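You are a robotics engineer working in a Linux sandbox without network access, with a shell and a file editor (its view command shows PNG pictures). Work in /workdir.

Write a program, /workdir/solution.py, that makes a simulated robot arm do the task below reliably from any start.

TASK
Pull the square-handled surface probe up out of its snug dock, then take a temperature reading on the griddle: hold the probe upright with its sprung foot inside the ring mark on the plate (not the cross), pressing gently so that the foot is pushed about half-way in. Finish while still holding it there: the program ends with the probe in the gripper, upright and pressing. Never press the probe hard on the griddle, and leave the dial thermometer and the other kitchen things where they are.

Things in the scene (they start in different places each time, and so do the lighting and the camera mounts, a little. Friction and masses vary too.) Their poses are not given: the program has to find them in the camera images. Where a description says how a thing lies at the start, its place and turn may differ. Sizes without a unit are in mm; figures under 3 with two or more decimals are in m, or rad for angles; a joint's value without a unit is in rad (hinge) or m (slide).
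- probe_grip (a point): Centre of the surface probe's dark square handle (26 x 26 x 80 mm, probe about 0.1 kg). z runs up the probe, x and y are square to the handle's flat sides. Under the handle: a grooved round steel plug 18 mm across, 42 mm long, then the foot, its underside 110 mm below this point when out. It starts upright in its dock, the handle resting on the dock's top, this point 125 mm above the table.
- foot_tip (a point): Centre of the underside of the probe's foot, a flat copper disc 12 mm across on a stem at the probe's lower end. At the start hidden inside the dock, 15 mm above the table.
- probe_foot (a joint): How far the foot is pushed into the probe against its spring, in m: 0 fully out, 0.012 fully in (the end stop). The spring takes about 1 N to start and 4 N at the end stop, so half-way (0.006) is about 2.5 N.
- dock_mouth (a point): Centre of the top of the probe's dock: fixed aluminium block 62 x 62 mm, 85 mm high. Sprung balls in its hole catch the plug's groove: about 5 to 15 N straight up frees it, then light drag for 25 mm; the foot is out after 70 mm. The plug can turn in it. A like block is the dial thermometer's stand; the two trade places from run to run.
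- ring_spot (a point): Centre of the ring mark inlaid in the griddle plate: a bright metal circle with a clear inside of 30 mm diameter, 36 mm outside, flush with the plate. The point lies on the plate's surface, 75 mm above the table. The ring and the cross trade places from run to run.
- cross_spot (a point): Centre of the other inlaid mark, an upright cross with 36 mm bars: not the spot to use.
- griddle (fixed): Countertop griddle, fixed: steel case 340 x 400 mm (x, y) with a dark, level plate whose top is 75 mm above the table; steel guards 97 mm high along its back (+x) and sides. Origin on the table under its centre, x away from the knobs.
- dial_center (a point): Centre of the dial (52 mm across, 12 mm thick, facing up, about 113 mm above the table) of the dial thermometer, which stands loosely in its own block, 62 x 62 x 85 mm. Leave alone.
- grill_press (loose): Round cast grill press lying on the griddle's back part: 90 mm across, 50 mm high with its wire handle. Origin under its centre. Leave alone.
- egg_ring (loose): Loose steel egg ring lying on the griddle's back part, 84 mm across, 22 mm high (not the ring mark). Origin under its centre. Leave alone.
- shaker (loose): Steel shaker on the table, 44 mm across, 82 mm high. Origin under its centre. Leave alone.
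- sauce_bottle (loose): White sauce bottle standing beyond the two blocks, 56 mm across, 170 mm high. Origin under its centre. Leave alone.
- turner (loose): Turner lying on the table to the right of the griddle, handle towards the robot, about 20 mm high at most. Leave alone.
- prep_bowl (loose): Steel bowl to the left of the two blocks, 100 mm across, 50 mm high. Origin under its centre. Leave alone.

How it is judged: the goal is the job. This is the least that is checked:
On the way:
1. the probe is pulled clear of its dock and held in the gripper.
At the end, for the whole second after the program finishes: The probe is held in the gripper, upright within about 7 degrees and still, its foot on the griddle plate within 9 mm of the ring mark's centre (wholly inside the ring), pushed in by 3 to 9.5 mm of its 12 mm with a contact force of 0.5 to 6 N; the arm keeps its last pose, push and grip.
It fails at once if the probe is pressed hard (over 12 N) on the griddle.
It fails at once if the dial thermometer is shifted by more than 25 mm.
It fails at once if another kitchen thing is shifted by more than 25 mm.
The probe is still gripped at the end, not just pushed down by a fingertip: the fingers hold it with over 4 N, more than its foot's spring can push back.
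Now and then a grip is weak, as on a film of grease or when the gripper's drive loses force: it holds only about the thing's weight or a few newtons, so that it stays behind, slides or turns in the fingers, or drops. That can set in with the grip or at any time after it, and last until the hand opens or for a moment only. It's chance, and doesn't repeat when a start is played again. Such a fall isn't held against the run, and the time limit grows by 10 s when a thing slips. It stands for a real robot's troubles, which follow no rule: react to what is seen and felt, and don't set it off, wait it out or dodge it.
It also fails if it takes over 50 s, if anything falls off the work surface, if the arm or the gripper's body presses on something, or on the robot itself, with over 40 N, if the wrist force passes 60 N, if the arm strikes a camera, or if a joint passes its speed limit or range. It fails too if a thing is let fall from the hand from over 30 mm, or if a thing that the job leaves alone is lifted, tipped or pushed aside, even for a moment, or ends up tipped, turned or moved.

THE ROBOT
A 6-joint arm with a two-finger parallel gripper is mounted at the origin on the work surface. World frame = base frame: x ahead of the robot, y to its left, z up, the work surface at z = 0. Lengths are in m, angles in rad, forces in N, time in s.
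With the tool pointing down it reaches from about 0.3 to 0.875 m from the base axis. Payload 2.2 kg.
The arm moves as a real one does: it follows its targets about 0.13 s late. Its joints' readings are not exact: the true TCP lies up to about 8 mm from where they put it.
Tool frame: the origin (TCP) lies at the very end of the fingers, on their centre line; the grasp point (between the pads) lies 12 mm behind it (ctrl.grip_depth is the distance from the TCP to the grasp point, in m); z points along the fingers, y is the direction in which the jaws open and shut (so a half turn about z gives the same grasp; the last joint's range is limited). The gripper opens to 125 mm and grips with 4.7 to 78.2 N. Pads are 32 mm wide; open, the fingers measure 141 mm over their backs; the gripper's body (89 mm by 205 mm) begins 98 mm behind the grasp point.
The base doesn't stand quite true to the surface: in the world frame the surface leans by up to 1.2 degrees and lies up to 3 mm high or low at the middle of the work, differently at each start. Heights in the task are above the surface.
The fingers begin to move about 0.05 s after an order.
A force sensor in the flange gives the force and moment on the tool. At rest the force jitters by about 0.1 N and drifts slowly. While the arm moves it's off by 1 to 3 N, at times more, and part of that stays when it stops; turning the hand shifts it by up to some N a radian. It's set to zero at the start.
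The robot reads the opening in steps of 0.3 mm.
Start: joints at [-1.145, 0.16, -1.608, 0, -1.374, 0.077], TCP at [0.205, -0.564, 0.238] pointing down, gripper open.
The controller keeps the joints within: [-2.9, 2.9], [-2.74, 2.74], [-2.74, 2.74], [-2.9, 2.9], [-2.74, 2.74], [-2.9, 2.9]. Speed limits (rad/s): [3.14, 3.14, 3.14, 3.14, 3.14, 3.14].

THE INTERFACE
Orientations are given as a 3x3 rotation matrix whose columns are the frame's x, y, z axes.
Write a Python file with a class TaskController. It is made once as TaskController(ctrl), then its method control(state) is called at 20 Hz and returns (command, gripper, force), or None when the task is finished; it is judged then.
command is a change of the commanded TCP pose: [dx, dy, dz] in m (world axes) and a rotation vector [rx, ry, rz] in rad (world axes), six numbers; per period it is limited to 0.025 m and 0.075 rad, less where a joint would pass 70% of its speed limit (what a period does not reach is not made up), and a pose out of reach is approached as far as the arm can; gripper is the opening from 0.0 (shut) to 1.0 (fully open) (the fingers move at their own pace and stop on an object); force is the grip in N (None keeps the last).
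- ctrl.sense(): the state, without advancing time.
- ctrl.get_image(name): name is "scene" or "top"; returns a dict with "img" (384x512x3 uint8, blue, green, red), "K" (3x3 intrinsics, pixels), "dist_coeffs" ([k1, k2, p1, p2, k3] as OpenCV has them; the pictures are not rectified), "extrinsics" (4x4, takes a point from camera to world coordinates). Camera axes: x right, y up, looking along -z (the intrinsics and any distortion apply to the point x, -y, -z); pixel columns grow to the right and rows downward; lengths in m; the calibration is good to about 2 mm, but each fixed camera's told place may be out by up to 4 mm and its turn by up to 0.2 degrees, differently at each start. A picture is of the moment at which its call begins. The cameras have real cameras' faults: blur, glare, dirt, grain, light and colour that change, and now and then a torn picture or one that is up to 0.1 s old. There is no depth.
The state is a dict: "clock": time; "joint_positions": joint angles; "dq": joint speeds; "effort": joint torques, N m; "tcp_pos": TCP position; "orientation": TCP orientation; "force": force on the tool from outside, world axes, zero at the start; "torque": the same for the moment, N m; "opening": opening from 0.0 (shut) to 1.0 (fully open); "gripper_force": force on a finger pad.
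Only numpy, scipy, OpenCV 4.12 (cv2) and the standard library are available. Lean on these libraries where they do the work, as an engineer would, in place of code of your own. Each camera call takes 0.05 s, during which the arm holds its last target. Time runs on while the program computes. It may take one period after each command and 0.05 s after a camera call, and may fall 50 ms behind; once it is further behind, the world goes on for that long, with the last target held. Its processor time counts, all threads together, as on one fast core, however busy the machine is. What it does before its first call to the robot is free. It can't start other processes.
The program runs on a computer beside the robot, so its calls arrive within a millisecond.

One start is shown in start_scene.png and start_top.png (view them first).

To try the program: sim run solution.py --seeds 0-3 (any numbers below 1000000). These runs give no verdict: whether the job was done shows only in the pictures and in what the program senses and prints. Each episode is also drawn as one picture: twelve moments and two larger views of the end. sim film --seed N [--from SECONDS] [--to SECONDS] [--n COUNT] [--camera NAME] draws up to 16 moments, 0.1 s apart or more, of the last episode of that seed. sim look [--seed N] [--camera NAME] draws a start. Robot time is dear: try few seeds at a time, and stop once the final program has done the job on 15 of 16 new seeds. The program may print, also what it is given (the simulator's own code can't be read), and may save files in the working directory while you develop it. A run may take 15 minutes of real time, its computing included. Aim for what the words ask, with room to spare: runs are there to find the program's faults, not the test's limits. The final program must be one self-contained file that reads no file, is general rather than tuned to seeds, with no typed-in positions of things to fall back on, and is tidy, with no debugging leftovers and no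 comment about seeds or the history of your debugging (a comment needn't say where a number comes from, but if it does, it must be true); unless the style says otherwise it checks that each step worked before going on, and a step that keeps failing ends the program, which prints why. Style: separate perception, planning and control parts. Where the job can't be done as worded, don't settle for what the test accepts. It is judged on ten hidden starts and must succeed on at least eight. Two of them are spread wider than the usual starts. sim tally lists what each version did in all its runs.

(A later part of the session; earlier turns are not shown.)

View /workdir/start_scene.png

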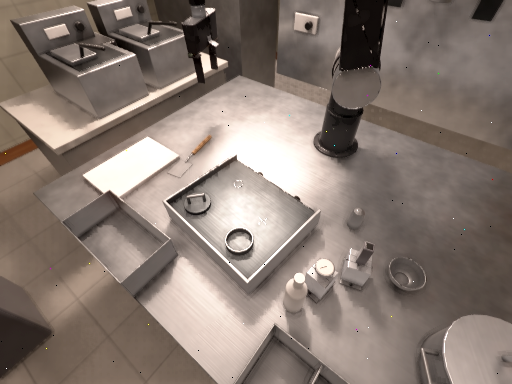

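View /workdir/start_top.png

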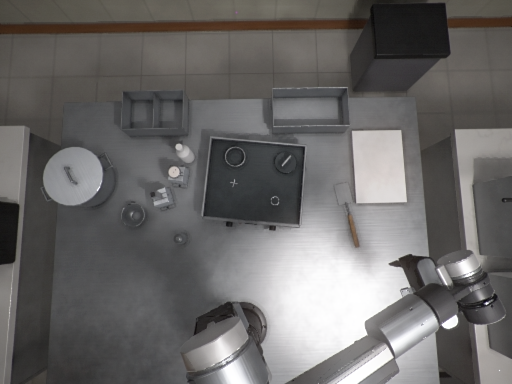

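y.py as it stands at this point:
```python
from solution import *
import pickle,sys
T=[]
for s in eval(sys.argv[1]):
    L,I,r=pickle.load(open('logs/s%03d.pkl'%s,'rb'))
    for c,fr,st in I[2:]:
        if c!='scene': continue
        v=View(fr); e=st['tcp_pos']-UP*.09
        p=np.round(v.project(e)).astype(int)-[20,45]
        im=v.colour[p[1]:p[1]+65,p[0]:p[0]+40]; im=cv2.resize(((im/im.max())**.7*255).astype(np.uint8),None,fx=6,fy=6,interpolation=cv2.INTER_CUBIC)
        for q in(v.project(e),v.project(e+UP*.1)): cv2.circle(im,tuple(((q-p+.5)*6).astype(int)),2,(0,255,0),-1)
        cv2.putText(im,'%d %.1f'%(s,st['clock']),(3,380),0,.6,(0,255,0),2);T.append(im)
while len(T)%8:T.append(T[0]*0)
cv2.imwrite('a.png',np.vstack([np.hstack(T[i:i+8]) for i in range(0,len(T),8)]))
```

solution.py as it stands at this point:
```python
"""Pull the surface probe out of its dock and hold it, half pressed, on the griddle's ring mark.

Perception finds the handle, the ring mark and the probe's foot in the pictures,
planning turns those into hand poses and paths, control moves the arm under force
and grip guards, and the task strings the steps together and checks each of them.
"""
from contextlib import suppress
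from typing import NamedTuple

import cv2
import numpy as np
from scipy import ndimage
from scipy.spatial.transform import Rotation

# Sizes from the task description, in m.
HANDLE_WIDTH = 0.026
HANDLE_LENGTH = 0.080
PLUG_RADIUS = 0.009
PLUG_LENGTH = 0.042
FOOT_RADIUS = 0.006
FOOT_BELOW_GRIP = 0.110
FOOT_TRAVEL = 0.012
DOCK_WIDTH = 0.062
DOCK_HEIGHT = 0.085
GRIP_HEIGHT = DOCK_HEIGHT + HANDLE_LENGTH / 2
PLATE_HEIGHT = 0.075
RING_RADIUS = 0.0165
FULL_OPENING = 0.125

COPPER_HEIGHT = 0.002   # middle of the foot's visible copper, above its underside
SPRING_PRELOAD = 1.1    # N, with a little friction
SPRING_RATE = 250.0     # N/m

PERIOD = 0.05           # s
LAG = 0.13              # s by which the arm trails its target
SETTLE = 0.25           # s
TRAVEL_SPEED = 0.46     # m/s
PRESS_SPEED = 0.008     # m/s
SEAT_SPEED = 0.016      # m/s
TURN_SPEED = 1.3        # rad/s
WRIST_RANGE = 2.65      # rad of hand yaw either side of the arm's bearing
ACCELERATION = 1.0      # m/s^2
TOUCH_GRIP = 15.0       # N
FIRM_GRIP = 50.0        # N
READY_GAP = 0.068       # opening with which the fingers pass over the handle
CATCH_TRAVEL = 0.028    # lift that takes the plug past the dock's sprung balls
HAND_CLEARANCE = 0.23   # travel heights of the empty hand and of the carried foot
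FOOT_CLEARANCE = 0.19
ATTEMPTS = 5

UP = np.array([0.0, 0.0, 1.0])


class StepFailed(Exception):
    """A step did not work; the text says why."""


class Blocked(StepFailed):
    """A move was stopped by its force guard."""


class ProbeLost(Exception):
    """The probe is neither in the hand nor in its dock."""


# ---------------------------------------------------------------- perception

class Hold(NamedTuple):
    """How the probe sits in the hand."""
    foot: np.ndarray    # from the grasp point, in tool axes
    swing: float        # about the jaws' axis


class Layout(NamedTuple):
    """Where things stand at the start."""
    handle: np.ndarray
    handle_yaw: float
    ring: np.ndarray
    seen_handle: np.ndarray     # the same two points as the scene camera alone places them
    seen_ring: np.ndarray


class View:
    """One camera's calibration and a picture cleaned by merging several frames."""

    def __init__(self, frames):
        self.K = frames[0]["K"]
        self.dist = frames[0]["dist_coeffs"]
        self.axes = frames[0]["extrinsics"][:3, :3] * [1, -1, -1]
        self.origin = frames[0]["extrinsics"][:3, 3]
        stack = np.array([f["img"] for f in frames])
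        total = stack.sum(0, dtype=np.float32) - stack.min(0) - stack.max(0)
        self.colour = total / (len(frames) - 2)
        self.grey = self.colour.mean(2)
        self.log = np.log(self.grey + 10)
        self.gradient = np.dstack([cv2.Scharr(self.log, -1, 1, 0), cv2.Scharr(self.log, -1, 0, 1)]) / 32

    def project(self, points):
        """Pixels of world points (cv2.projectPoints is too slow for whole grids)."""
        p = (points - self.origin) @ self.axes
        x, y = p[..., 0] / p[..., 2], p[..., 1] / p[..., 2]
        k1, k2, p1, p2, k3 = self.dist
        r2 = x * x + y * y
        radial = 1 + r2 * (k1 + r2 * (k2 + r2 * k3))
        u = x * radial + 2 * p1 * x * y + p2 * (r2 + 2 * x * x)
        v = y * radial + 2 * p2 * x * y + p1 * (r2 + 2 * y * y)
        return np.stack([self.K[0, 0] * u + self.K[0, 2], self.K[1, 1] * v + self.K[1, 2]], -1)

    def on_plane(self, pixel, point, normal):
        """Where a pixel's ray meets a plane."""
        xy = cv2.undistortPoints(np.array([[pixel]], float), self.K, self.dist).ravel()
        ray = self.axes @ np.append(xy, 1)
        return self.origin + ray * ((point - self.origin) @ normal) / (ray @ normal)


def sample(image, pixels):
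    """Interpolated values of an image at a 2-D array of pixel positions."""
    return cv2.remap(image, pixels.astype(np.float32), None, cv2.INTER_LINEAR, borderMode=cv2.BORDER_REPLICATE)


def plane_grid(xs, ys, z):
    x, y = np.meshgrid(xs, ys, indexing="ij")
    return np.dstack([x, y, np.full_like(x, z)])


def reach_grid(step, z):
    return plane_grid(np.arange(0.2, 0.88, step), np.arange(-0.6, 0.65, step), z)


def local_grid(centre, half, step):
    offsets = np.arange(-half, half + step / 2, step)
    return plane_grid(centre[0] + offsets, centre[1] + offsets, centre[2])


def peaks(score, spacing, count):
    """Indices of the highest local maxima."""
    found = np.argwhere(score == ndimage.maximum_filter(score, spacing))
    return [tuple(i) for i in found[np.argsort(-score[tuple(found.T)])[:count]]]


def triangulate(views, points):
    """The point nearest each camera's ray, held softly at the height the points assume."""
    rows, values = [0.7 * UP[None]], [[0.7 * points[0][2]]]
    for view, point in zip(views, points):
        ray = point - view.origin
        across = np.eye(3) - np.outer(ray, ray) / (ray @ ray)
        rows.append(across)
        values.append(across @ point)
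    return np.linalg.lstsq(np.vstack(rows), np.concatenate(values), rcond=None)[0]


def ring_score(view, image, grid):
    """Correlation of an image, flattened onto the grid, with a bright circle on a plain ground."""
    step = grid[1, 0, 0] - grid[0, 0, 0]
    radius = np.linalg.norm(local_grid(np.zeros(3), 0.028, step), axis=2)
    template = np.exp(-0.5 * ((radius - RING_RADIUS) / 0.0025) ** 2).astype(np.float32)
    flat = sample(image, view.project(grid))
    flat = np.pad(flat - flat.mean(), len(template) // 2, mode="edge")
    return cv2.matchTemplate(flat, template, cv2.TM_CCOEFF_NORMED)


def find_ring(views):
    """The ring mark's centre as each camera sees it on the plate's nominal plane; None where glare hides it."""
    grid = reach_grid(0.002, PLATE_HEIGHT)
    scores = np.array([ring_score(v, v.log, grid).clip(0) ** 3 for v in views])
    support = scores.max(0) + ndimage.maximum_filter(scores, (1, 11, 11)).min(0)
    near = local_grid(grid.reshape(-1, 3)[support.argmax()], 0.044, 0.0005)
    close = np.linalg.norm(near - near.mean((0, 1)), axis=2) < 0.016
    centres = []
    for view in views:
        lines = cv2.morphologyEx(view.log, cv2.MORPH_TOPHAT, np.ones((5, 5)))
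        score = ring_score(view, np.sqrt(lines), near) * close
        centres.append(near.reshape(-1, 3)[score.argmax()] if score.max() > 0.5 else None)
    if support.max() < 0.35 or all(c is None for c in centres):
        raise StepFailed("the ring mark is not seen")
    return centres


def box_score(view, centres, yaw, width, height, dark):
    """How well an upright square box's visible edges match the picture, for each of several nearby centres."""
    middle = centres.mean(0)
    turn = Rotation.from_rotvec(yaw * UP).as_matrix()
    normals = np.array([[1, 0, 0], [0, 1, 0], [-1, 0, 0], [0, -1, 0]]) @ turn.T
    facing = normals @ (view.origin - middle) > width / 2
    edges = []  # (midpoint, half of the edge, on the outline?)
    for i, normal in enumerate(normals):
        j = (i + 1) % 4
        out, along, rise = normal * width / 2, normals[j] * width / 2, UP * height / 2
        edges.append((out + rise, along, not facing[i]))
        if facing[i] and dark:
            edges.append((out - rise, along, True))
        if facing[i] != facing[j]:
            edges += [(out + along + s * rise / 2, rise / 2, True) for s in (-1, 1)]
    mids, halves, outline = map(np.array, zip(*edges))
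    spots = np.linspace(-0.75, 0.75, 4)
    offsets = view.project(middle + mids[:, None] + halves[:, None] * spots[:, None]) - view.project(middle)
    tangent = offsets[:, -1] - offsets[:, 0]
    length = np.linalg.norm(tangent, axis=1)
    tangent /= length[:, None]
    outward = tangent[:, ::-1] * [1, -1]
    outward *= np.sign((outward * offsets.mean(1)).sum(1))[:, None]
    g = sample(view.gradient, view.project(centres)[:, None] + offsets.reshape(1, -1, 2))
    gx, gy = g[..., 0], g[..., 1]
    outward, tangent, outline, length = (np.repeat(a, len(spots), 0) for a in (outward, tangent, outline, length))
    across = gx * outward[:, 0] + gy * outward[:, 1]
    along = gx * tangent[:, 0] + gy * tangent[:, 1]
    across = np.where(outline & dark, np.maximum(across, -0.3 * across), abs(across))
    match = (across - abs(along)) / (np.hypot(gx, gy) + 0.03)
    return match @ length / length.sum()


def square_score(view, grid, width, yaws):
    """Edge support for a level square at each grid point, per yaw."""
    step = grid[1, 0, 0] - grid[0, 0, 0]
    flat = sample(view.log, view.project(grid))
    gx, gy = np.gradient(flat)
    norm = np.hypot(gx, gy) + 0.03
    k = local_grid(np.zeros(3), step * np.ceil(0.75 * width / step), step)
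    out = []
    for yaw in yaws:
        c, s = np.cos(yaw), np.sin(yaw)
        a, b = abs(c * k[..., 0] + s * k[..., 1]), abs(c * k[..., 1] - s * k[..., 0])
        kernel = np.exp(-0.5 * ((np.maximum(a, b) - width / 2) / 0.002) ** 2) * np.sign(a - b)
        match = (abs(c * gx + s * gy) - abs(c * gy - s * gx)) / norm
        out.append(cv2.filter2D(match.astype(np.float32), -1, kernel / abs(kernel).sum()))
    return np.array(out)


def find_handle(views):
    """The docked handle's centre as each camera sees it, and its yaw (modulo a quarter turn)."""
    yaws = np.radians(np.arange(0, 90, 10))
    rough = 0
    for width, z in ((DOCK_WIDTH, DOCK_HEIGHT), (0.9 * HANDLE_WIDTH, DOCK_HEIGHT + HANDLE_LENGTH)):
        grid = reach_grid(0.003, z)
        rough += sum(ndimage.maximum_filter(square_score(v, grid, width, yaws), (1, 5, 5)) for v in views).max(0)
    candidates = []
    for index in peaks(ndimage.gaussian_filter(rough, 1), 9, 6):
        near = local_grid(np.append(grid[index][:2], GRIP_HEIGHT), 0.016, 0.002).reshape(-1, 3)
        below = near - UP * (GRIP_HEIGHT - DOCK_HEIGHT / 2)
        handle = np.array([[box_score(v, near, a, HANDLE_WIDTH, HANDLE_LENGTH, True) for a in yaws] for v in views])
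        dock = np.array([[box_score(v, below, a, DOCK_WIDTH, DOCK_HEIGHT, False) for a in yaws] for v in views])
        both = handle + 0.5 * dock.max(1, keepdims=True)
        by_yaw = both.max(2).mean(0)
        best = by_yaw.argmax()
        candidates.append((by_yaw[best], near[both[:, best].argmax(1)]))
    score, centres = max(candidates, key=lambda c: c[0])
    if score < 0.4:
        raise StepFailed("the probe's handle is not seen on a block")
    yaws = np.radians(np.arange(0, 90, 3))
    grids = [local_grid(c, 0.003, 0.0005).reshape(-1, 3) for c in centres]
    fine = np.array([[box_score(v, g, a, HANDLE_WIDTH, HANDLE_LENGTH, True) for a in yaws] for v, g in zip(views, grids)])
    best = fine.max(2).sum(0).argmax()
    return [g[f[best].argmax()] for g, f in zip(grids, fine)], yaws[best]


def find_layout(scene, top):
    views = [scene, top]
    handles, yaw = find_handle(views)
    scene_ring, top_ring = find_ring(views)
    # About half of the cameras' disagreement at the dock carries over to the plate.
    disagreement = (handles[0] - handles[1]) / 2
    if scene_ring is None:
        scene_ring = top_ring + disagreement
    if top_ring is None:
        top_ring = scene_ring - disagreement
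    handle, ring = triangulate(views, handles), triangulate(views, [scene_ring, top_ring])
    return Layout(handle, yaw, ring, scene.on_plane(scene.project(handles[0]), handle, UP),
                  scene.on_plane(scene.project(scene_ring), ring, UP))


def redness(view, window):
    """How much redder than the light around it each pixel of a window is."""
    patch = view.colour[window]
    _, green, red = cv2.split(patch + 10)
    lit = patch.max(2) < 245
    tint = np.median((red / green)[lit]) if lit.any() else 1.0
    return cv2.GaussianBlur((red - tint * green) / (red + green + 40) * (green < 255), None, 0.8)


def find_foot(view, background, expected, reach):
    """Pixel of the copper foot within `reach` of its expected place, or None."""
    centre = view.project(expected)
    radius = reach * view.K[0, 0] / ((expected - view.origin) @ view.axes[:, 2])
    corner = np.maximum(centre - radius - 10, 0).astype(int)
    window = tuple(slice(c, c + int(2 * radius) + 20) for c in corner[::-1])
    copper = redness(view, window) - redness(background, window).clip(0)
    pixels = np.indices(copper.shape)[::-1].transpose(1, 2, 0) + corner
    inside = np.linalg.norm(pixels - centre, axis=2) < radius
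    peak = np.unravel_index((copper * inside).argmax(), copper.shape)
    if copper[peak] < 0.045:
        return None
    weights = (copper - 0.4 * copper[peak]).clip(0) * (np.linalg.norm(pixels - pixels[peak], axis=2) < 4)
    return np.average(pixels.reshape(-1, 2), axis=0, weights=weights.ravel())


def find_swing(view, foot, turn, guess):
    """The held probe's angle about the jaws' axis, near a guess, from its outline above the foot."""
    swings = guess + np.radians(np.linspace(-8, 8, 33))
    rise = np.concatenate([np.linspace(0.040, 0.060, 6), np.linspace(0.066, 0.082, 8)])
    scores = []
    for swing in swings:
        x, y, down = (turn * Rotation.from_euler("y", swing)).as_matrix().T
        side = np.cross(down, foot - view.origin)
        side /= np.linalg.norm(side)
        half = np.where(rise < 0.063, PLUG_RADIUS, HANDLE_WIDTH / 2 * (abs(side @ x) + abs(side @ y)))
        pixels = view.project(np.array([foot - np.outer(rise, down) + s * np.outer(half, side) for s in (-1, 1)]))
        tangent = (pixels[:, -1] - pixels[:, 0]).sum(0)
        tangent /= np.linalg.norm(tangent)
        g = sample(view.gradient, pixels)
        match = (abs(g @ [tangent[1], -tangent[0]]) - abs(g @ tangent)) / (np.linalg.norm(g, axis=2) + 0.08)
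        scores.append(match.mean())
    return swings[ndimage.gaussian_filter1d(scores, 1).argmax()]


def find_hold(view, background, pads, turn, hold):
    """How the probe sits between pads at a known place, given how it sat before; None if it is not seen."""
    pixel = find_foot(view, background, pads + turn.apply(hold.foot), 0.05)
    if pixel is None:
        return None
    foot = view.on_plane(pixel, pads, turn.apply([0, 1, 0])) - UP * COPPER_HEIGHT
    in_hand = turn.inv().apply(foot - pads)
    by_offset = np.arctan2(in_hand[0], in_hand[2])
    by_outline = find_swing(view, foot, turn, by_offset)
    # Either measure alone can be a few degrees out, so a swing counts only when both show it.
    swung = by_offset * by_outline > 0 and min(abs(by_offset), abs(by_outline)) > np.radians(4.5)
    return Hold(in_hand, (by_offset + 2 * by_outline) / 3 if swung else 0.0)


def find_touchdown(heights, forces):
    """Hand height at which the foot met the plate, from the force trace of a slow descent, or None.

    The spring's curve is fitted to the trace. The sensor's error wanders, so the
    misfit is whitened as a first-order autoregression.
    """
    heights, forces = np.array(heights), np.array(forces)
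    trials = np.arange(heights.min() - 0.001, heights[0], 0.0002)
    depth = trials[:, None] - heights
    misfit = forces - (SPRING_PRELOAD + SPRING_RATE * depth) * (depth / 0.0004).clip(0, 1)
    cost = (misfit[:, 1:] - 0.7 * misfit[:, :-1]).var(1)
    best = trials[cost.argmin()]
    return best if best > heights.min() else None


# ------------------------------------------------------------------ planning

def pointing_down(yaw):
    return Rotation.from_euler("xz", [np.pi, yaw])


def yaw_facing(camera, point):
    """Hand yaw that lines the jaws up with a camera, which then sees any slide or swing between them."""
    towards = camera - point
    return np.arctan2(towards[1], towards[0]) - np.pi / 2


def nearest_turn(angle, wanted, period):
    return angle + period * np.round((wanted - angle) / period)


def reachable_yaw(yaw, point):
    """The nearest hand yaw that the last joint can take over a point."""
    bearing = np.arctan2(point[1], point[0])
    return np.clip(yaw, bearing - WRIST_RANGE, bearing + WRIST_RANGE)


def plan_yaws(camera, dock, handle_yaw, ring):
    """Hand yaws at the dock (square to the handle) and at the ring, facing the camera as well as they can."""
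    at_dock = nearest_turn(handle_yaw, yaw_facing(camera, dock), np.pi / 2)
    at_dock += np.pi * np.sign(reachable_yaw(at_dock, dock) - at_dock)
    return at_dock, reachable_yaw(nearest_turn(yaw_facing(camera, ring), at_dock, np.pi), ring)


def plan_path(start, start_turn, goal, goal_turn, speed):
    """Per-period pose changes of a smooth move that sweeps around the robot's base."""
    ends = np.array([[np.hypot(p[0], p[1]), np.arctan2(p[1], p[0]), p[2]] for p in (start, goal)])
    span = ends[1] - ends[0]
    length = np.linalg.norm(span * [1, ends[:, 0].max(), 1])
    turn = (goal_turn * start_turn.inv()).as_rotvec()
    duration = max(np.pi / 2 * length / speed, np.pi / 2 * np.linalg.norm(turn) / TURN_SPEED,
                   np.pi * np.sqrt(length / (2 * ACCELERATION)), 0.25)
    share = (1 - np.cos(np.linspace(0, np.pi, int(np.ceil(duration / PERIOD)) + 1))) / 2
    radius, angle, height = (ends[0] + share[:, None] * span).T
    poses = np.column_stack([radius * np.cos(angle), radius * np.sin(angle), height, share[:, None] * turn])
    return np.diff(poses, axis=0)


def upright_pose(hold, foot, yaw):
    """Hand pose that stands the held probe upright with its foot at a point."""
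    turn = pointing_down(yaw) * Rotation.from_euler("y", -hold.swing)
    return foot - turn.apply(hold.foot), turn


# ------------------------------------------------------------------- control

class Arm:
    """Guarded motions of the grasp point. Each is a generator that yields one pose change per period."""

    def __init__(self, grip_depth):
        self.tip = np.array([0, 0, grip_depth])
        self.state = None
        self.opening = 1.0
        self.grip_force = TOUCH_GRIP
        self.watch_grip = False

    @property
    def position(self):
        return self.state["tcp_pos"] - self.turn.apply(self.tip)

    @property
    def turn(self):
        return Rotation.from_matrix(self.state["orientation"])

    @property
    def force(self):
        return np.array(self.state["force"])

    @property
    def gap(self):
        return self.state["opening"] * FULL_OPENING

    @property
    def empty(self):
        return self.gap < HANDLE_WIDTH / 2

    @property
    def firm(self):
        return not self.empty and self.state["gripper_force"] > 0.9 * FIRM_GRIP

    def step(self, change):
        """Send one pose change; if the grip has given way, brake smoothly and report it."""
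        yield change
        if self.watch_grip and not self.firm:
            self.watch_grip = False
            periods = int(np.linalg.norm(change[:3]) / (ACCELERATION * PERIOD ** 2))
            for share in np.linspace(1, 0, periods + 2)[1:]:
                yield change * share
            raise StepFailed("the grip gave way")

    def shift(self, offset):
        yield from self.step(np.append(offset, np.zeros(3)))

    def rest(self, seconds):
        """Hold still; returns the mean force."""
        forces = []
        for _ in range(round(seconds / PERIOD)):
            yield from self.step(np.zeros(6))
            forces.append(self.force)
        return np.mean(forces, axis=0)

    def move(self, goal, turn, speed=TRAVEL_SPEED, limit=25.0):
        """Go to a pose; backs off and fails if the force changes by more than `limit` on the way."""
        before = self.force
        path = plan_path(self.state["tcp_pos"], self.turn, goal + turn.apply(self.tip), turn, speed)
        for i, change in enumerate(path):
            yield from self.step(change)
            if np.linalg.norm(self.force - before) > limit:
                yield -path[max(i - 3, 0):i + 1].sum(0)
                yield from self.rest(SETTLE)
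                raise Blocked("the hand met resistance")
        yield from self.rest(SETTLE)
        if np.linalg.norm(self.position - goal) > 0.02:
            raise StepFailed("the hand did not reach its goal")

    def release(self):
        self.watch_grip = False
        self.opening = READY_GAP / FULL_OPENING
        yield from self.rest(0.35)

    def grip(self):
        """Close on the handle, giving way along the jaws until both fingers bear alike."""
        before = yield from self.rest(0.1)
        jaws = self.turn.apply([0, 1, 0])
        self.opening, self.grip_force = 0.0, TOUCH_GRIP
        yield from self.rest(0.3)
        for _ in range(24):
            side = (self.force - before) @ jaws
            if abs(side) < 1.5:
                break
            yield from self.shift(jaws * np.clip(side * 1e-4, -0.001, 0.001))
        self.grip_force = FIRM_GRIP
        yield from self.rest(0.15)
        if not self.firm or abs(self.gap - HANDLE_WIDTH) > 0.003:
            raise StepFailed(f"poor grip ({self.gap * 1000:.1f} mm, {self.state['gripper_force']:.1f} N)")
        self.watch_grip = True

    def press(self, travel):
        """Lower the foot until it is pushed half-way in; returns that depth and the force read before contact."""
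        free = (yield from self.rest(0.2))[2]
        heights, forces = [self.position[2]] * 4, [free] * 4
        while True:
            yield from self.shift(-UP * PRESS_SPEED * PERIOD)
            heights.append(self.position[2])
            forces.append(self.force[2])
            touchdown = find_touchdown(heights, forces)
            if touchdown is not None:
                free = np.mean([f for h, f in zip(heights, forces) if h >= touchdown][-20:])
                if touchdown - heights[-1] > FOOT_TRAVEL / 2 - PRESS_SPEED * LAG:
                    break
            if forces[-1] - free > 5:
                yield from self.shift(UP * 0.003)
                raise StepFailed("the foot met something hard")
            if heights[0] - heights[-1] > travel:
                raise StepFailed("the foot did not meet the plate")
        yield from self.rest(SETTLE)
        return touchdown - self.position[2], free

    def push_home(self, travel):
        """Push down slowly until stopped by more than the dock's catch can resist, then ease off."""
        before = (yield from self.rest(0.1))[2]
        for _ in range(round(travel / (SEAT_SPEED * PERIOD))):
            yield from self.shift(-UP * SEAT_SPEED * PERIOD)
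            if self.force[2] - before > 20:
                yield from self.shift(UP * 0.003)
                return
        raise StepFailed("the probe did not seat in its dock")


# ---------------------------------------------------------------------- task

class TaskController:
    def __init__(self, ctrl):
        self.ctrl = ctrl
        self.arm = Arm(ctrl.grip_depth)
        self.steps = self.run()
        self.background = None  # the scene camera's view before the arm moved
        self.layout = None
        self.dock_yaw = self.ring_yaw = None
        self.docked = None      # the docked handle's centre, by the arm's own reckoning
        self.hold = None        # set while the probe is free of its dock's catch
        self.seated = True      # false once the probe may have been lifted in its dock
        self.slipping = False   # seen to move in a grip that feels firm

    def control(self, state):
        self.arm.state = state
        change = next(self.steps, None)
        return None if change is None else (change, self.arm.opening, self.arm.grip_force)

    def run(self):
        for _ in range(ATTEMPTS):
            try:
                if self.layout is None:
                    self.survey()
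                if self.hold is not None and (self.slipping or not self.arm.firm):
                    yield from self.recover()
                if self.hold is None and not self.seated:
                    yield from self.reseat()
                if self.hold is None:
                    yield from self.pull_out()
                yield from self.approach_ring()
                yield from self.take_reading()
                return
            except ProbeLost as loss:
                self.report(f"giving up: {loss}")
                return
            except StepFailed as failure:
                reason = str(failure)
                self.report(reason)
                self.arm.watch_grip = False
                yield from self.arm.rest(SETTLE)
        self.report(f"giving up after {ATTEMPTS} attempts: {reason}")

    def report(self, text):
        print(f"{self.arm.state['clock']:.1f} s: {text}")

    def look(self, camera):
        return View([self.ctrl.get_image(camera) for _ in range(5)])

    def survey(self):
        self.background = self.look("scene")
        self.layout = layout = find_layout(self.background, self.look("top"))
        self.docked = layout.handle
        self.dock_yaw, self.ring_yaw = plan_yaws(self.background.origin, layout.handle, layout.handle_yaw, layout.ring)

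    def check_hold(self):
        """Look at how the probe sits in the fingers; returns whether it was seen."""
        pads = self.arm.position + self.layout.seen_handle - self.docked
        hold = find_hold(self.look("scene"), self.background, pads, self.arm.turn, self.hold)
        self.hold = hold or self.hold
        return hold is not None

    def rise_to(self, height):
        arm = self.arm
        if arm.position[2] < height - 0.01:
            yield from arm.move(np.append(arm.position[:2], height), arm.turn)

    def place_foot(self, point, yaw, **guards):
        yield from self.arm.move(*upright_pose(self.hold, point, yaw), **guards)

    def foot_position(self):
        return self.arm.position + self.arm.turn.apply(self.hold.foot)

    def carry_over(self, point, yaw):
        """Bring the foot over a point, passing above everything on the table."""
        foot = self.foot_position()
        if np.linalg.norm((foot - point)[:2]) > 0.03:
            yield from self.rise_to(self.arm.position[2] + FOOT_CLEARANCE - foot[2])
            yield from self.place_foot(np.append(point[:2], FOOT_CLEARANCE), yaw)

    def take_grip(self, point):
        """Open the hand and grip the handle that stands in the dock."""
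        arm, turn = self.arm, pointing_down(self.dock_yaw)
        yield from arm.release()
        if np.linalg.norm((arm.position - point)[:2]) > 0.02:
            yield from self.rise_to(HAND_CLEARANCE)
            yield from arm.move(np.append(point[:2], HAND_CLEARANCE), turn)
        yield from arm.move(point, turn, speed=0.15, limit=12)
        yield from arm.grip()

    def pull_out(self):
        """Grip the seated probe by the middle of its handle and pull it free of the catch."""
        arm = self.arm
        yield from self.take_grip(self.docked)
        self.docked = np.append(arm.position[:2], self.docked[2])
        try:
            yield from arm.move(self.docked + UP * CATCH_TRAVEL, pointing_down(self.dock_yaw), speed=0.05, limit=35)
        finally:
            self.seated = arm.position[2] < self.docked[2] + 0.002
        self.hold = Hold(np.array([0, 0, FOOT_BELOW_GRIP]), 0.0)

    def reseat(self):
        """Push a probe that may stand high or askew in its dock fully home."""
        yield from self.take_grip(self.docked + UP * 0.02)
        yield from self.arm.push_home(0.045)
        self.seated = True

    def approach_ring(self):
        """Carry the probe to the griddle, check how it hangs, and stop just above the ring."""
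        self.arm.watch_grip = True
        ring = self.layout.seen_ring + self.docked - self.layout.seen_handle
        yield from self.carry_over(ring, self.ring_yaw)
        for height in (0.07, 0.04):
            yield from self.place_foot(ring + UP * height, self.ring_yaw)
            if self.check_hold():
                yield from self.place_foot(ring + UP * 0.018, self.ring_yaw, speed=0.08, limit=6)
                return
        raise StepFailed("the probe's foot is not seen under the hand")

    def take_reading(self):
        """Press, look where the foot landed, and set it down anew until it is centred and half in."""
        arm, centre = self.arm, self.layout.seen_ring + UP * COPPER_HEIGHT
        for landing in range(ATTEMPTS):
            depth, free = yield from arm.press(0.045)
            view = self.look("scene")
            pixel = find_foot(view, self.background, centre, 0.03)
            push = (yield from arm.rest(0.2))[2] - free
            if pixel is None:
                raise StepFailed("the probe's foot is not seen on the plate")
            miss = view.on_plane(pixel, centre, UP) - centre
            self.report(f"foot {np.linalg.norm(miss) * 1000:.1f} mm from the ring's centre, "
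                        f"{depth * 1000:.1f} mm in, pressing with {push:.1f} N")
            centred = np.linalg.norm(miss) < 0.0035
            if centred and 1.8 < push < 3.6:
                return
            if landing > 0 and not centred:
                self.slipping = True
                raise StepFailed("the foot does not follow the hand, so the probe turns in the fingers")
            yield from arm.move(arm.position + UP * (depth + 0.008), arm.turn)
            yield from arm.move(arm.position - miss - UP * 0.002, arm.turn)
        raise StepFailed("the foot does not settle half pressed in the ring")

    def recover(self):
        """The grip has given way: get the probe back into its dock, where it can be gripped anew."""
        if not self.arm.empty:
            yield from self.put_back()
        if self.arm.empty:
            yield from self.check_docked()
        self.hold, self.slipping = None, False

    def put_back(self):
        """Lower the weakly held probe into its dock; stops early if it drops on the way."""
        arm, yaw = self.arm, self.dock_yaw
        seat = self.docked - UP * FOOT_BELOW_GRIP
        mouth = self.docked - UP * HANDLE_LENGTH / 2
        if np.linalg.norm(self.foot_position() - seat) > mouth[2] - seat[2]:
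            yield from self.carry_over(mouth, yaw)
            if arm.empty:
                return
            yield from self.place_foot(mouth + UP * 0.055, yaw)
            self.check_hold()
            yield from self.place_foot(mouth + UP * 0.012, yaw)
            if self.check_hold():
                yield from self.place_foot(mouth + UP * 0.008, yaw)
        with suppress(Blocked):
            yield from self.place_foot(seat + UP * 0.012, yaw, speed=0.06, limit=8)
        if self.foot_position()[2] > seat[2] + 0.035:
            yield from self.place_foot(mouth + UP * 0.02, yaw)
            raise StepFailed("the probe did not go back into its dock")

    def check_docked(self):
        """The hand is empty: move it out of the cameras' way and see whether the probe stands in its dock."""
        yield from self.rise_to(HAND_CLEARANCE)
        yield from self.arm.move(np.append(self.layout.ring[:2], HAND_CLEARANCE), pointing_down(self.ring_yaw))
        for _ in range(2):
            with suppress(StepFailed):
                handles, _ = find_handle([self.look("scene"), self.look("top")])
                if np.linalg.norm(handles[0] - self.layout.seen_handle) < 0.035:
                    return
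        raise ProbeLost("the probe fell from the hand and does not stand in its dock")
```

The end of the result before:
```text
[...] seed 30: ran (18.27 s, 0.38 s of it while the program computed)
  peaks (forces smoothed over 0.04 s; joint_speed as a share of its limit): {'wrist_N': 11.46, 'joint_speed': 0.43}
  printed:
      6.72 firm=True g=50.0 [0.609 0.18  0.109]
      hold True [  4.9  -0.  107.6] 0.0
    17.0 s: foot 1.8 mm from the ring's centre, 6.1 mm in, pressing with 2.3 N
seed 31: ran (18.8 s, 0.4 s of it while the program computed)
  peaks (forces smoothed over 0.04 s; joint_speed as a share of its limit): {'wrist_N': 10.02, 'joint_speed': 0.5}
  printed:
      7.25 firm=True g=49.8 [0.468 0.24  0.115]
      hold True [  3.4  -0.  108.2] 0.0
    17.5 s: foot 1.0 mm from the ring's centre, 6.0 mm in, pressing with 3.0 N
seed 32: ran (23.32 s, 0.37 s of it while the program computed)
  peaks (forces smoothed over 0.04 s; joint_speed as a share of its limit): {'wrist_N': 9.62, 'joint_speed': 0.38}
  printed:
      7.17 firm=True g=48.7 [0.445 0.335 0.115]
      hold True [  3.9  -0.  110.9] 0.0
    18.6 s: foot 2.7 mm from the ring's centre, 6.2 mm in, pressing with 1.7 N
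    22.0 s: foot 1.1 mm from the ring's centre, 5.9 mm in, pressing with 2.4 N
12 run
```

```bash
cd /workdir; python3 y.py 29,; cat > t3.py <<'E'
from solution import *
import pickle,glob
np.set_printoptions(precision=1,suppress=True)
for f in sorted(glob.glob('logs/s*.pkl')):
    L,I,r=pickle.load(open(f,'rb')); B=View(I[0][1]); print(f[6:9],end=' ')
    for c,fr,st in I[2:9]:
        v=View(fr); e=st['tcp_pos']-UP*.095
        c=v.project(e).astype(int); w=(slice(c[1]-20,c[1]+20),slice(c[0]-20,c[0]+20)); cp=redness(v,w)-redness(B,w).clip(0)
        print(np.array([cp[i] for i in peaks(cp,9,2)]+[np.percentile(abs(cp),90)])*100,end=' | ')
    print()
E
python3 t3.py
```

View /workdir/a.png

```text
003 [18.2  0.4  0.5] | [17.3  1.3  0.8] | [16.   1.3  0.9] | 
004 [13.5  2.   1.2] | [16.3  0.2  0.3] | 
005 [14.2  6.4  4.3] | [19.8  8.2  4.1] | [16.9  6.8  4.2] | [20.   7.9  4.6] | 
006 [17.6  3.6  2.3] | [10.1  2.7  2. ] | 
007 [16.3  0.9  1.2] | [18.3  1.8  1. ] | [16.   1.9  0.6] | [17.4  0.7  1.1] | [16.   2.   2.1] | 
008 [7.8 1.  0.6] | [14.6  2.   0.9] | [13.9  1.8  1.1] | [9.5 0.9 0.5] | [8.  2.1 0.2] | 
009 [15.5  3.2  3.1] | [16.   3.1  1.3] | [16.3  2.8  1.5] | 
010 [16.2  2.6  1. ] | [18.  1.  1.] | [19.8  1.7  0.9] | 
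011 [14.9  1.7  1.6] | [16.5  2.2  0.5] | [16.7  2.   0.4] | 
012 [14.9  0.4  0.5] | [16.6  1.5  0.9] | [17.   1.6  1.1] | [12.8  0.4  0.5] | [11.5  0.5  0.7] | 
013 [18.5  1.3  1.2] | [16.5  2.8  1.3] | [19.1  1.8  1.4] | 
014 [14.8  6.5  3.3] | [11.2  7.6  4.3] | [16.8  7.4  4.1] | 
015 [17.   1.4  0.7] | [16.   1.3  0.8] | [14.9  1.1  0.8] | 
016 [8.  0.7 1.2] | [10.5  2.1  1. ] | [10.7  0.4  1. ] | [5.9 0.5 1.1] | [5.8 1.8 1.2] | 
017 [12.7  0.9  0.8] | [13.4  0.9  0.4] | [11.2  0.8  0.4] | 
018 [4.9 0.9 0.6] | [10.   0.7  0.6] | [7.1 0.5 0.5] | 
019 [15.4  2.8  0.8] | [13.1  3.3  1.3] | [14.2  4.8  1.3] | [13.9  2.6  0.9] | [13.4  3.1  0.5] | [14.3  1.7  0.6] | 
020 [15.3  7.7  1.3] | [14.9  5.9  0.9] | [7.2 4.4 2. ] | [10.2  3.7  1.6] | [15.4  7.1  1.3] | [15.2  6.2  1. ] | [13.2  5.4  0.9] | 
021 [11.8  1.   0.9] | [11.3  1.7  0.7] | 
022 [18.5  2.4  0.8] | [15.3  2.8  0.8] | 
023 [21.2  1.2  0.8] | [17.4  1.3  0.7] | 
024 [16.   1.   0.6] | [16.7  1.3  0.8] | 
025 [12.3  0.5  2.2] | [14.1  0.9  1.2] | [12.7  2.6  1.1] | 
026 [18.8  0.9  0.7] | [18.9  1.4  0.7] | 
027 [13.9  0.7  1. ] | [17.2  1.3  1.2] | [16.7  1.3  1.2] | 
028 [16.6  1.3  0.8] | [15.7  1.8  0.8] | [15.3  1.7  0.7] | 
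029 [3.2 0.6 0.6] | [5.  0.6 1.6] | [2.9 0.7 2.8] | [2.6 0.6 0.6] | [4.5 0.6 1.6] | [3.7 0.7 2.9] | [4.7 0.6 0.7] | 
030 [15.5  0.6  0.3] | [11.9  0.6  0.5] | 
031 [14.   0.8  0.5] | [12.5  1.   0.5] | 
032 [15.5  0.9  0.7] | [15.4  1.3  0.6] | [14.7  1.5  0.7] |
```

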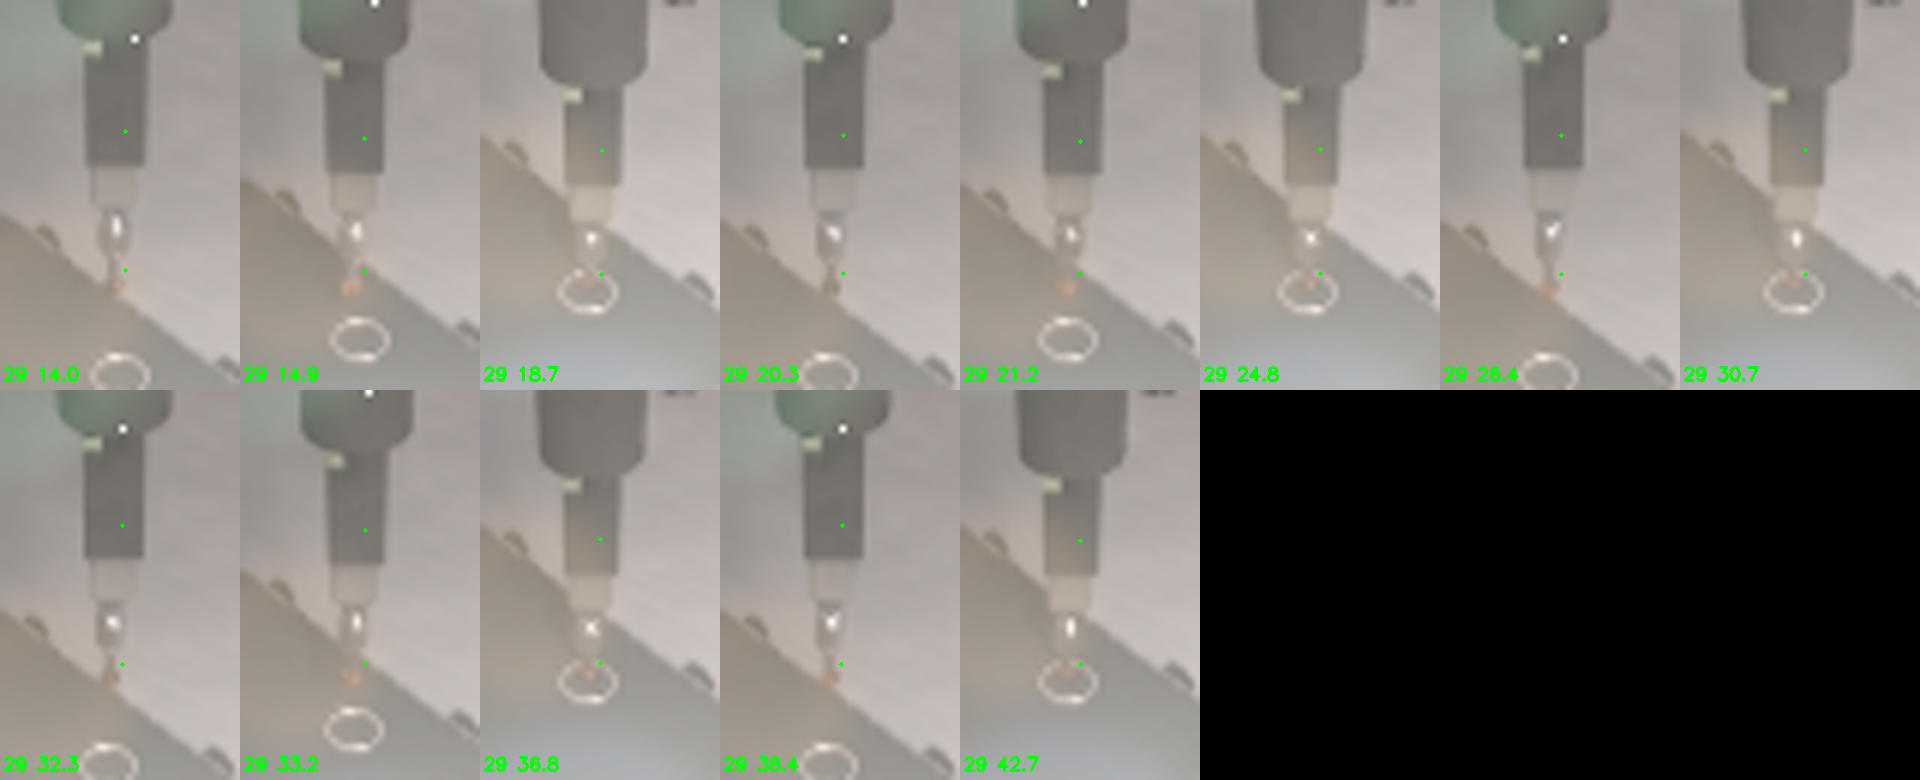

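```bash
cd /workdir; cp solution.py s2.py; python3 - <<'E'
p=open('solution.py').read()
def rep(a,b):
    global p
    assert p.count(a)==1,a
    p=p.replace(a,b)
rep('''    return cv2.GaussianBlur((red - tint * green) / (red + green + 40) * (green < 255), None, 0.8)
''','''    excess = cv2.GaussianBlur((red - tint * green) / (red + green + 40) * (green < 255), None, 0.8)
    return excess - ndimage.median_filter(excess, 11)
''')
rep('''    copper = redness(view, window) - redness(background, window).clip(0)
''','''    before = redness(background, window)
    copper = redness(view, window) - before.clip(0) - (before - 0.04).clip(0)   # rules out other red things
''')
rep('''    if copper[peak] < 0.045:
        return None
    weights = (copper - 0.4 * copper[peak]).clip(0) * (np.linalg.norm(pixels - pixels[peak], axis=2) < 4)
''','''    blob = np.linalg.norm(pixels - pixels[peak], axis=2) < 4
    rival = copper[inside & ~blob].max()
    if copper[peak] < np.clip(1.6 * rival, 0.015, 0.09):
        return None
    weights = (copper - 0.4 * copper[peak]).clip(0) * blob
''')
open('solution.py','w').write(p)
import solution as S,s2,pickle,glob,numpy as np
for f in sorted(glob.glob('logs/s*.pkl')):
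    L,I,r=pickle.load(open(f,'rb')); B=S.View(I[0][1]); print(f[6:9],end=' ')
    for c,fr,st in I[2:]:
        v=S.View(fr); e=st['tcp_pos']-S.UP*.095
        a,b=S.find_foot(v,B,e,.05),s2.find_foot(v,B,e,.05)
        print('NONE' if a is None else (a-v.project(e)).round(1) if b is None else round(np.linalg.norm(a-b),2),end=' ')
    print()
for s in(1,17):
    L,I=pickle.load(open('old/s%03d.pkl'%s,'rb')); print([S.find_foot(S.View(I[k]['scene']),S.View(I['start']['scene']),I[k]['st']['tcp_pos']-S.UP*.105,.05) for k in('out','hover','press')])
E
sed -n '/^# -* planning/,$p' solution.py; awk 'length>120' solution.py
```

```text
003 0.08 0.08 0.03 
004 0.06 0.02 
005 0.04 0.07 0.03 0.08 
006 0.05 0.07 
007 0.04 0.02 0.02 0.02 0.01 
008 0.04 0.0 0.01 0.07 0.02 
009 0.02 0.06 0.04 
010 0.01 0.04 0.0 
011 0.04 0.02 0.01 
012 0.03 0.03 0.01 0.02 0.02 
013 0.03 0.03 0.01 
014 0.12 0.04 0.07 
015 0.07 0.08 0.02 
016 0.13 0.06 0.08 0.03 0.02 
017 0.02 0.01 0.01 
018 0.07 0.01 0.01 
019 0.02 0.01 0.03 0.03 0.0 0.01 
020 0.05 0.05 0.09 0.02 0.03 0.04 0.04 
021 0.03 0.04 
022 0.01 0.02 
023 0.11 0.02 
024 0.04 0.01 
025 0.16 0.02 0.03 
026 0.04 0.02 
027 0.01 0.0 0.01 
028 0.02 0.06 0.04 
029 [-2.   1.7] 0.01 [-2.   0.5] [-2.2  1.7] 0.04 [-2.   0.6] 0.03 [-2.2  0.6] [-2.1  1.8] 0.05 [-1.9  0.7] 0.04 [-2.2  0.6] 
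030 0.02 0.01 
031 0.02 0.01 
032 0.01 0.02 0.0 
[None, None, None]
[None, None, None]
# ------------------------------------------------------------------ planning

def pointing_down(yaw):
    return Rotation.from_euler("xz", [np.pi, yaw])


def yaw_facing(camera, point):
    """Hand yaw that lines the jaws up with a camera, which then sees any slide or swing between them."""
    towards = camera - point
    return np.arctan2(towards[1], towards[0]) - np.pi / 2


def nearest_turn(angle, wanted, period):
    return angle + period * np.round((wanted - angle) / period)


def reachable_yaw(yaw, point):
    """The nearest hand yaw that the last joint can take over a point."""
    bearing = np.arctan2(point[1], point[0])
    return np.clip(yaw, bearing - WRIST_RANGE, bearing + WRIST_RANGE)


def plan_yaws(camera, dock, handle_yaw, ring):
    """Hand yaws at the dock (square to the handle) and at the ring, facing the camera as well as they can."""
    at_dock = nearest_turn(handle_yaw, yaw_facing(camera, dock), np.pi / 2)
    at_dock += np.pi * np.sign(reachable_yaw(at_dock, dock) - at_dock)
    return at_dock, reachable_yaw(nearest_turn(yaw_facing(camera, ring), at_dock, np.pi), ring)


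def plan_path(start, start_turn, goal, goal_turn, speed):
    """Per-period pose changes of a smooth move that sweeps around the robot's base."""
    ends = np.array([[np.hypot(p[0], p[1]), np.arctan2(p[1], p[0]), p[2]] for p in (start, goal)])
    span = ends[1] - ends[0]
    length = np.linalg.norm(span * [1, ends[:, 0].max(), 1])
    turn = (goal_turn * start_turn.inv()).as_rotvec()
    duration = max(np.pi / 2 * length / speed, np.pi / 2 * np.linalg.norm(turn) / TURN_SPEED,
                   np.pi * np.sqrt(length / (2 * ACCELERATION)), 0.25)
    share = (1 - np.cos(np.linspace(0, np.pi, int(np.ceil(duration / PERIOD)) + 1))) / 2
    radius, angle, height = (ends[0] + share[:, None] * span).T
    poses = np.column_stack([radius * np.cos(angle), radius * np.sin(angle), height, share[:, None] * turn])
    return np.diff(poses, axis=0)


def upright_pose(hold, foot, yaw):
    """Hand pose that stands the held probe upright with its foot at a point."""
    turn = pointing_down(yaw) * Rotation.from_euler("y", -hold.swing)
    return foot - turn.apply(hold.foot), turn


# ------------------------------------------------------------------- control

class Arm:
    """Guarded motions of the grasp point. Each is a generator that yields one pose change per period."""

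    def __init__(self, grip_depth):
        self.tip = np.array([0, 0, grip_depth])
        self.state = None
        self.opening = 1.0
        self.grip_force = TOUCH_GRIP
        self.watch_grip = False

    @property
    def position(self):
        return self.state["tcp_pos"] - self.turn.apply(self.tip)

    @property
    def turn(self):
        return Rotation.from_matrix(self.state["orientation"])

    @property
    def force(self):
        return np.array(self.state["force"])

    @property
    def gap(self):
        return self.state["opening"] * FULL_OPENING

    @property
    def empty(self):
        return self.gap < HANDLE_WIDTH / 2

    @property
    def firm(self):
        return not self.empty and self.state["gripper_force"] > 0.9 * FIRM_GRIP

    def step(self, change):
        """Send one pose change; if the grip has given way, brake smoothly and report it."""
        yield change
        if self.watch_grip and not self.firm:
            self.watch_grip = False
            periods = int(np.linalg.norm(change[:3]) / (ACCELERATION * PERIOD ** 2))
            for share in np.linspace(1, 0, periods + 2)[1:]:
                yield change * share
            raise StepFailed("the grip gave way")

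    def shift(self, offset):
        yield from self.step(np.append(offset, np.zeros(3)))

    def rest(self, seconds):
        """Hold still; returns the mean force."""
        forces = []
        for _ in range(round(seconds / PERIOD)):
            yield from self.step(np.zeros(6))
            forces.append(self.force)
        return np.mean(forces, axis=0)

    def move(self, goal, turn, speed=TRAVEL_SPEED, limit=25.0):
        """Go to a pose; backs off and fails if the force changes by more than `limit` on the way."""
        before = self.force
        path = plan_path(self.state["tcp_pos"], self.turn, goal + turn.apply(self.tip), turn, speed)
        for i, change in enumerate(path):
            yield from self.step(change)
            if np.linalg.norm(self.force - before) > limit:
                yield -path[max(i - 3, 0):i + 1].sum(0)
                yield from self.rest(SETTLE)
                raise Blocked("the hand met resistance")
        yield from self.rest(SETTLE)
        if np.linalg.norm(self.position - goal) > 0.02:
            raise StepFailed("the hand did not reach its goal")

    def release(self):
        self.watch_grip = False
        self.opening = READY_GAP / FULL_OPENING
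        yield from self.rest(0.35)

    def grip(self):
        """Close on the handle, giving way along the jaws until both fingers bear alike."""
        before = yield from self.rest(0.1)
        jaws = self.turn.apply([0, 1, 0])
        self.opening, self.grip_force = 0.0, TOUCH_GRIP
        yield from self.rest(0.3)
        for _ in range(24):
            side = (self.force - before) @ jaws
            if abs(side) < 1.5:
                break
            yield from self.shift(jaws * np.clip(side * 1e-4, -0.001, 0.001))
        self.grip_force = FIRM_GRIP
        yield from self.rest(0.15)
        if not self.firm or abs(self.gap - HANDLE_WIDTH) > 0.003:
            raise StepFailed(f"poor grip ({self.gap * 1000:.1f} mm, {self.state['gripper_force']:.1f} N)")
        self.watch_grip = True

    def press(self, travel):
        """Lower the foot until it is pushed half-way in; returns that depth and the force read before contact."""
        free = (yield from self.rest(0.2))[2]
        heights, forces = [self.position[2]] * 4, [free] * 4
        while True:
            yield from self.shift(-UP * PRESS_SPEED * PERIOD)
            heights.append(self.position[2])
            forces.append(self.force[2])
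            touchdown = find_touchdown(heights, forces)
            if touchdown is not None:
                free = np.mean([f for h, f in zip(heights, forces) if h >= touchdown][-20:])
                if touchdown - heights[-1] > FOOT_TRAVEL / 2 - PRESS_SPEED * LAG:
                    break
            if forces[-1] - free > 5:
                yield from self.shift(UP * 0.003)
                raise StepFailed("the foot met something hard")
            if heights[0] - heights[-1] > travel:
                raise StepFailed("the foot did not meet the plate")
        yield from self.rest(SETTLE)
        return touchdown - self.position[2], free

    def push_home(self, travel):
        """Push down slowly until stopped by more than the dock's catch can resist, then ease off."""
        before = (yield from self.rest(0.1))[2]
        for _ in range(round(travel / (SEAT_SPEED * PERIOD))):
            yield from self.shift(-UP * SEAT_SPEED * PERIOD)
            if self.force[2] - before > 20:
                yield from self.shift(UP * 0.003)
                return
        raise StepFailed("the probe did not seat in its dock")


# ---------------------------------------------------------------------- task

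class TaskController:
    def __init__(self, ctrl):
        self.ctrl = ctrl
        self.arm = Arm(ctrl.grip_depth)
        self.steps = self.run()
        self.background = None  # the scene camera's view before the arm moved
        self.layout = None
        self.dock_yaw = self.ring_yaw = None
        self.docked = None      # the docked handle's centre, by the arm's own reckoning
        self.hold = None        # set while the probe is free of its dock's catch
        self.seated = True      # false once the probe may have been lifted in its dock
        self.slipping = False   # seen to move in a grip that feels firm

    def control(self, state):
        self.arm.state = state
        change = next(self.steps, None)
        return None if change is None else (change, self.arm.opening, self.arm.grip_force)

    def run(self):
        for _ in range(ATTEMPTS):
            try:
                if self.layout is None:
                    self.survey()
                if self.hold is not None and (self.slipping or not self.arm.firm):
                    yield from self.recover()
                if self.hold is None and not self.seated:
                    yield from self.reseat()
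                if self.hold is None:
                    yield from self.pull_out()
                yield from self.approach_ring()
                yield from self.take_reading()
                return
            except ProbeLost as loss:
                self.report(f"giving up: {loss}")
                return
            except StepFailed as failure:
                reason = str(failure)
                self.report(reason)
                self.arm.watch_grip = False
                yield from self.arm.rest(SETTLE)
        self.report(f"giving up after {ATTEMPTS} attempts: {reason}")

    def report(self, text):
        print(f"{self.arm.state['clock']:.1f} s: {text}")

    def look(self, camera):
        return View([self.ctrl.get_image(camera) for _ in range(5)])

    def survey(self):
        self.background = self.look("scene")
        self.layout = layout = find_layout(self.background, self.look("top"))
        self.docked = layout.handle
        self.dock_yaw, self.ring_yaw = plan_yaws(self.background.origin, layout.handle, layout.handle_yaw, layout.ring)

    def check_hold(self):
        """Look at how the probe sits in the fingers; returns whether it was seen."""
        pads = self.arm.position + self.layout.seen_handle - self.docked
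        hold = find_hold(self.look("scene"), self.background, pads, self.arm.turn, self.hold)
        self.hold = hold or self.hold
        return hold is not None

    def rise_to(self, height):
        arm = self.arm
        if arm.position[2] < height - 0.01:
            yield from arm.move(np.append(arm.position[:2], height), arm.turn)

    def place_foot(self, point, yaw, **guards):
        yield from self.arm.move(*upright_pose(self.hold, point, yaw), **guards)

    def foot_position(self):
        return self.arm.position + self.arm.turn.apply(self.hold.foot)

    def carry_over(self, point, yaw):
        """Bring the foot over a point, passing above everything on the table."""
        foot = self.foot_position()
        if np.linalg.norm((foot - point)[:2]) > 0.03:
            yield from self.rise_to(self.arm.position[2] + FOOT_CLEARANCE - foot[2])
            yield from self.place_foot(np.append(point[:2], FOOT_CLEARANCE), yaw)

    def take_grip(self, point):
        """Open the hand and grip the handle that stands in the dock."""
        arm, turn = self.arm, pointing_down(self.dock_yaw)
        yield from arm.release()
        if np.linalg.norm((arm.position - point)[:2]) > 0.02:
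            yield from self.rise_to(HAND_CLEARANCE)
            yield from arm.move(np.append(point[:2], HAND_CLEARANCE), turn)
        yield from arm.move(point, turn, speed=0.15, limit=12)
        yield from arm.grip()

    def pull_out(self):
        """Grip the seated probe by the middle of its handle and pull it free of the catch."""
        arm = self.arm
        yield from self.take_grip(self.docked)
        self.docked = np.append(arm.position[:2], self.docked[2])
        try:
            yield from arm.move(self.docked + UP * CATCH_TRAVEL, pointing_down(self.dock_yaw), speed=0.05, limit=35)
        finally:
            self.seated = arm.position[2] < self.docked[2] + 0.002
        self.hold = Hold(np.array([0, 0, FOOT_BELOW_GRIP]), 0.0)

    def reseat(self):
        """Push a probe that may stand high or askew in its dock fully home."""
        yield from self.take_grip(self.docked + UP * 0.02)
        yield from self.arm.push_home(0.045)
        self.seated = True

    def approach_ring(self):
        """Carry the probe to the griddle, check how it hangs, and stop just above the ring."""
        self.arm.watch_grip = True
        ring = self.layout.seen_ring + self.docked - self.layout.seen_handle
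        yield from self.carry_over(ring, self.ring_yaw)
        for height in (0.07, 0.04):
            yield from self.place_foot(ring + UP * height, self.ring_yaw)
            if self.check_hold():
                yield from self.place_foot(ring + UP * 0.018, self.ring_yaw, speed=0.08, limit=6)
                return
        raise StepFailed("the probe's foot is not seen under the hand")

    def take_reading(self):
        """Press, look where the foot landed, and set it down anew until it is centred and half in."""
        arm, centre = self.arm, self.layout.seen_ring + UP * COPPER_HEIGHT
        for landing in range(ATTEMPTS):
            depth, free = yield from arm.press(0.045)
            view = self.look("scene")
            pixel = find_foot(view, self.background, centre, 0.03)
            push = (yield from arm.rest(0.2))[2] - free
            if pixel is None:
                raise StepFailed("the probe's foot is not seen on the plate")
            miss = view.on_plane(pixel, centre, UP) - centre
            self.report(f"foot {np.linalg.norm(miss) * 1000:.1f} mm from the ring's centre, "
                        f"{depth * 1000:.1f} mm in, pressing with {push:.1f} N")
            centred = np.linalg.norm(miss) < 0.0035
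            if centred and 1.8 < push < 3.6:
                return
            if landing > 0 and not centred:
                self.slipping = True
                raise StepFailed("the foot does not follow the hand, so the probe turns in the fingers")
            yield from arm.move(arm.position + UP * (depth + 0.008), arm.turn)
            yield from arm.move(arm.position - miss - UP * 0.002, arm.turn)
        raise StepFailed("the foot does not settle half pressed in the ring")

    def recover(self):
        """The grip has given way: get the probe back into its dock, where it can be gripped anew."""
        if not self.arm.empty:
            yield from self.put_back()
        if self.arm.empty:
            yield from self.check_docked()
        self.hold, self.slipping = None, False

    def put_back(self):
        """Lower the weakly held probe into its dock; stops early if it drops on the way."""
        arm, yaw = self.arm, self.dock_yaw
        seat = self.docked - UP * FOOT_BELOW_GRIP
        mouth = self.docked - UP * HANDLE_LENGTH / 2
        if np.linalg.norm(self.foot_position() - seat) > mouth[2] - seat[2]:
            yield from self.carry_over(mouth, yaw)
            if arm.empty:
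                return
            yield from self.place_foot(mouth + UP * 0.055, yaw)
            self.check_hold()
            yield from self.place_foot(mouth + UP * 0.012, yaw)
            if self.check_hold():
                yield from self.place_foot(mouth + UP * 0.008, yaw)
        with suppress(Blocked):
            yield from self.place_foot(seat + UP * 0.012, yaw, speed=0.06, limit=8)
        if self.foot_position()[2] > seat[2] + 0.035:
            yield from self.place_foot(mouth + UP * 0.02, yaw)
            raise StepFailed("the probe did not go back into its dock")

    def check_docked(self):
        """The hand is empty: move it out of the cameras' way and see whether the probe stands in its dock."""
        yield from self.rise_to(HAND_CLEARANCE)
        yield from self.arm.move(np.append(self.layout.ring[:2], HAND_CLEARANCE), pointing_down(self.ring_yaw))
        for _ in range(2):
            with suppress(StepFailed):
                handles, _ = find_handle([self.look("scene"), self.look("top")])
                if np.linalg.norm(handles[0] - self.layout.seen_handle) < 0.035:
                    return
        raise ProbeLost("the probe fell from the hand and does not stand in its dock")
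    fine = np.array([[box_score(v, g, a, HANDLE_WIDTH, HANDLE_LENGTH, True) for a in yaws] for v, g in zip(views, grids)])
```

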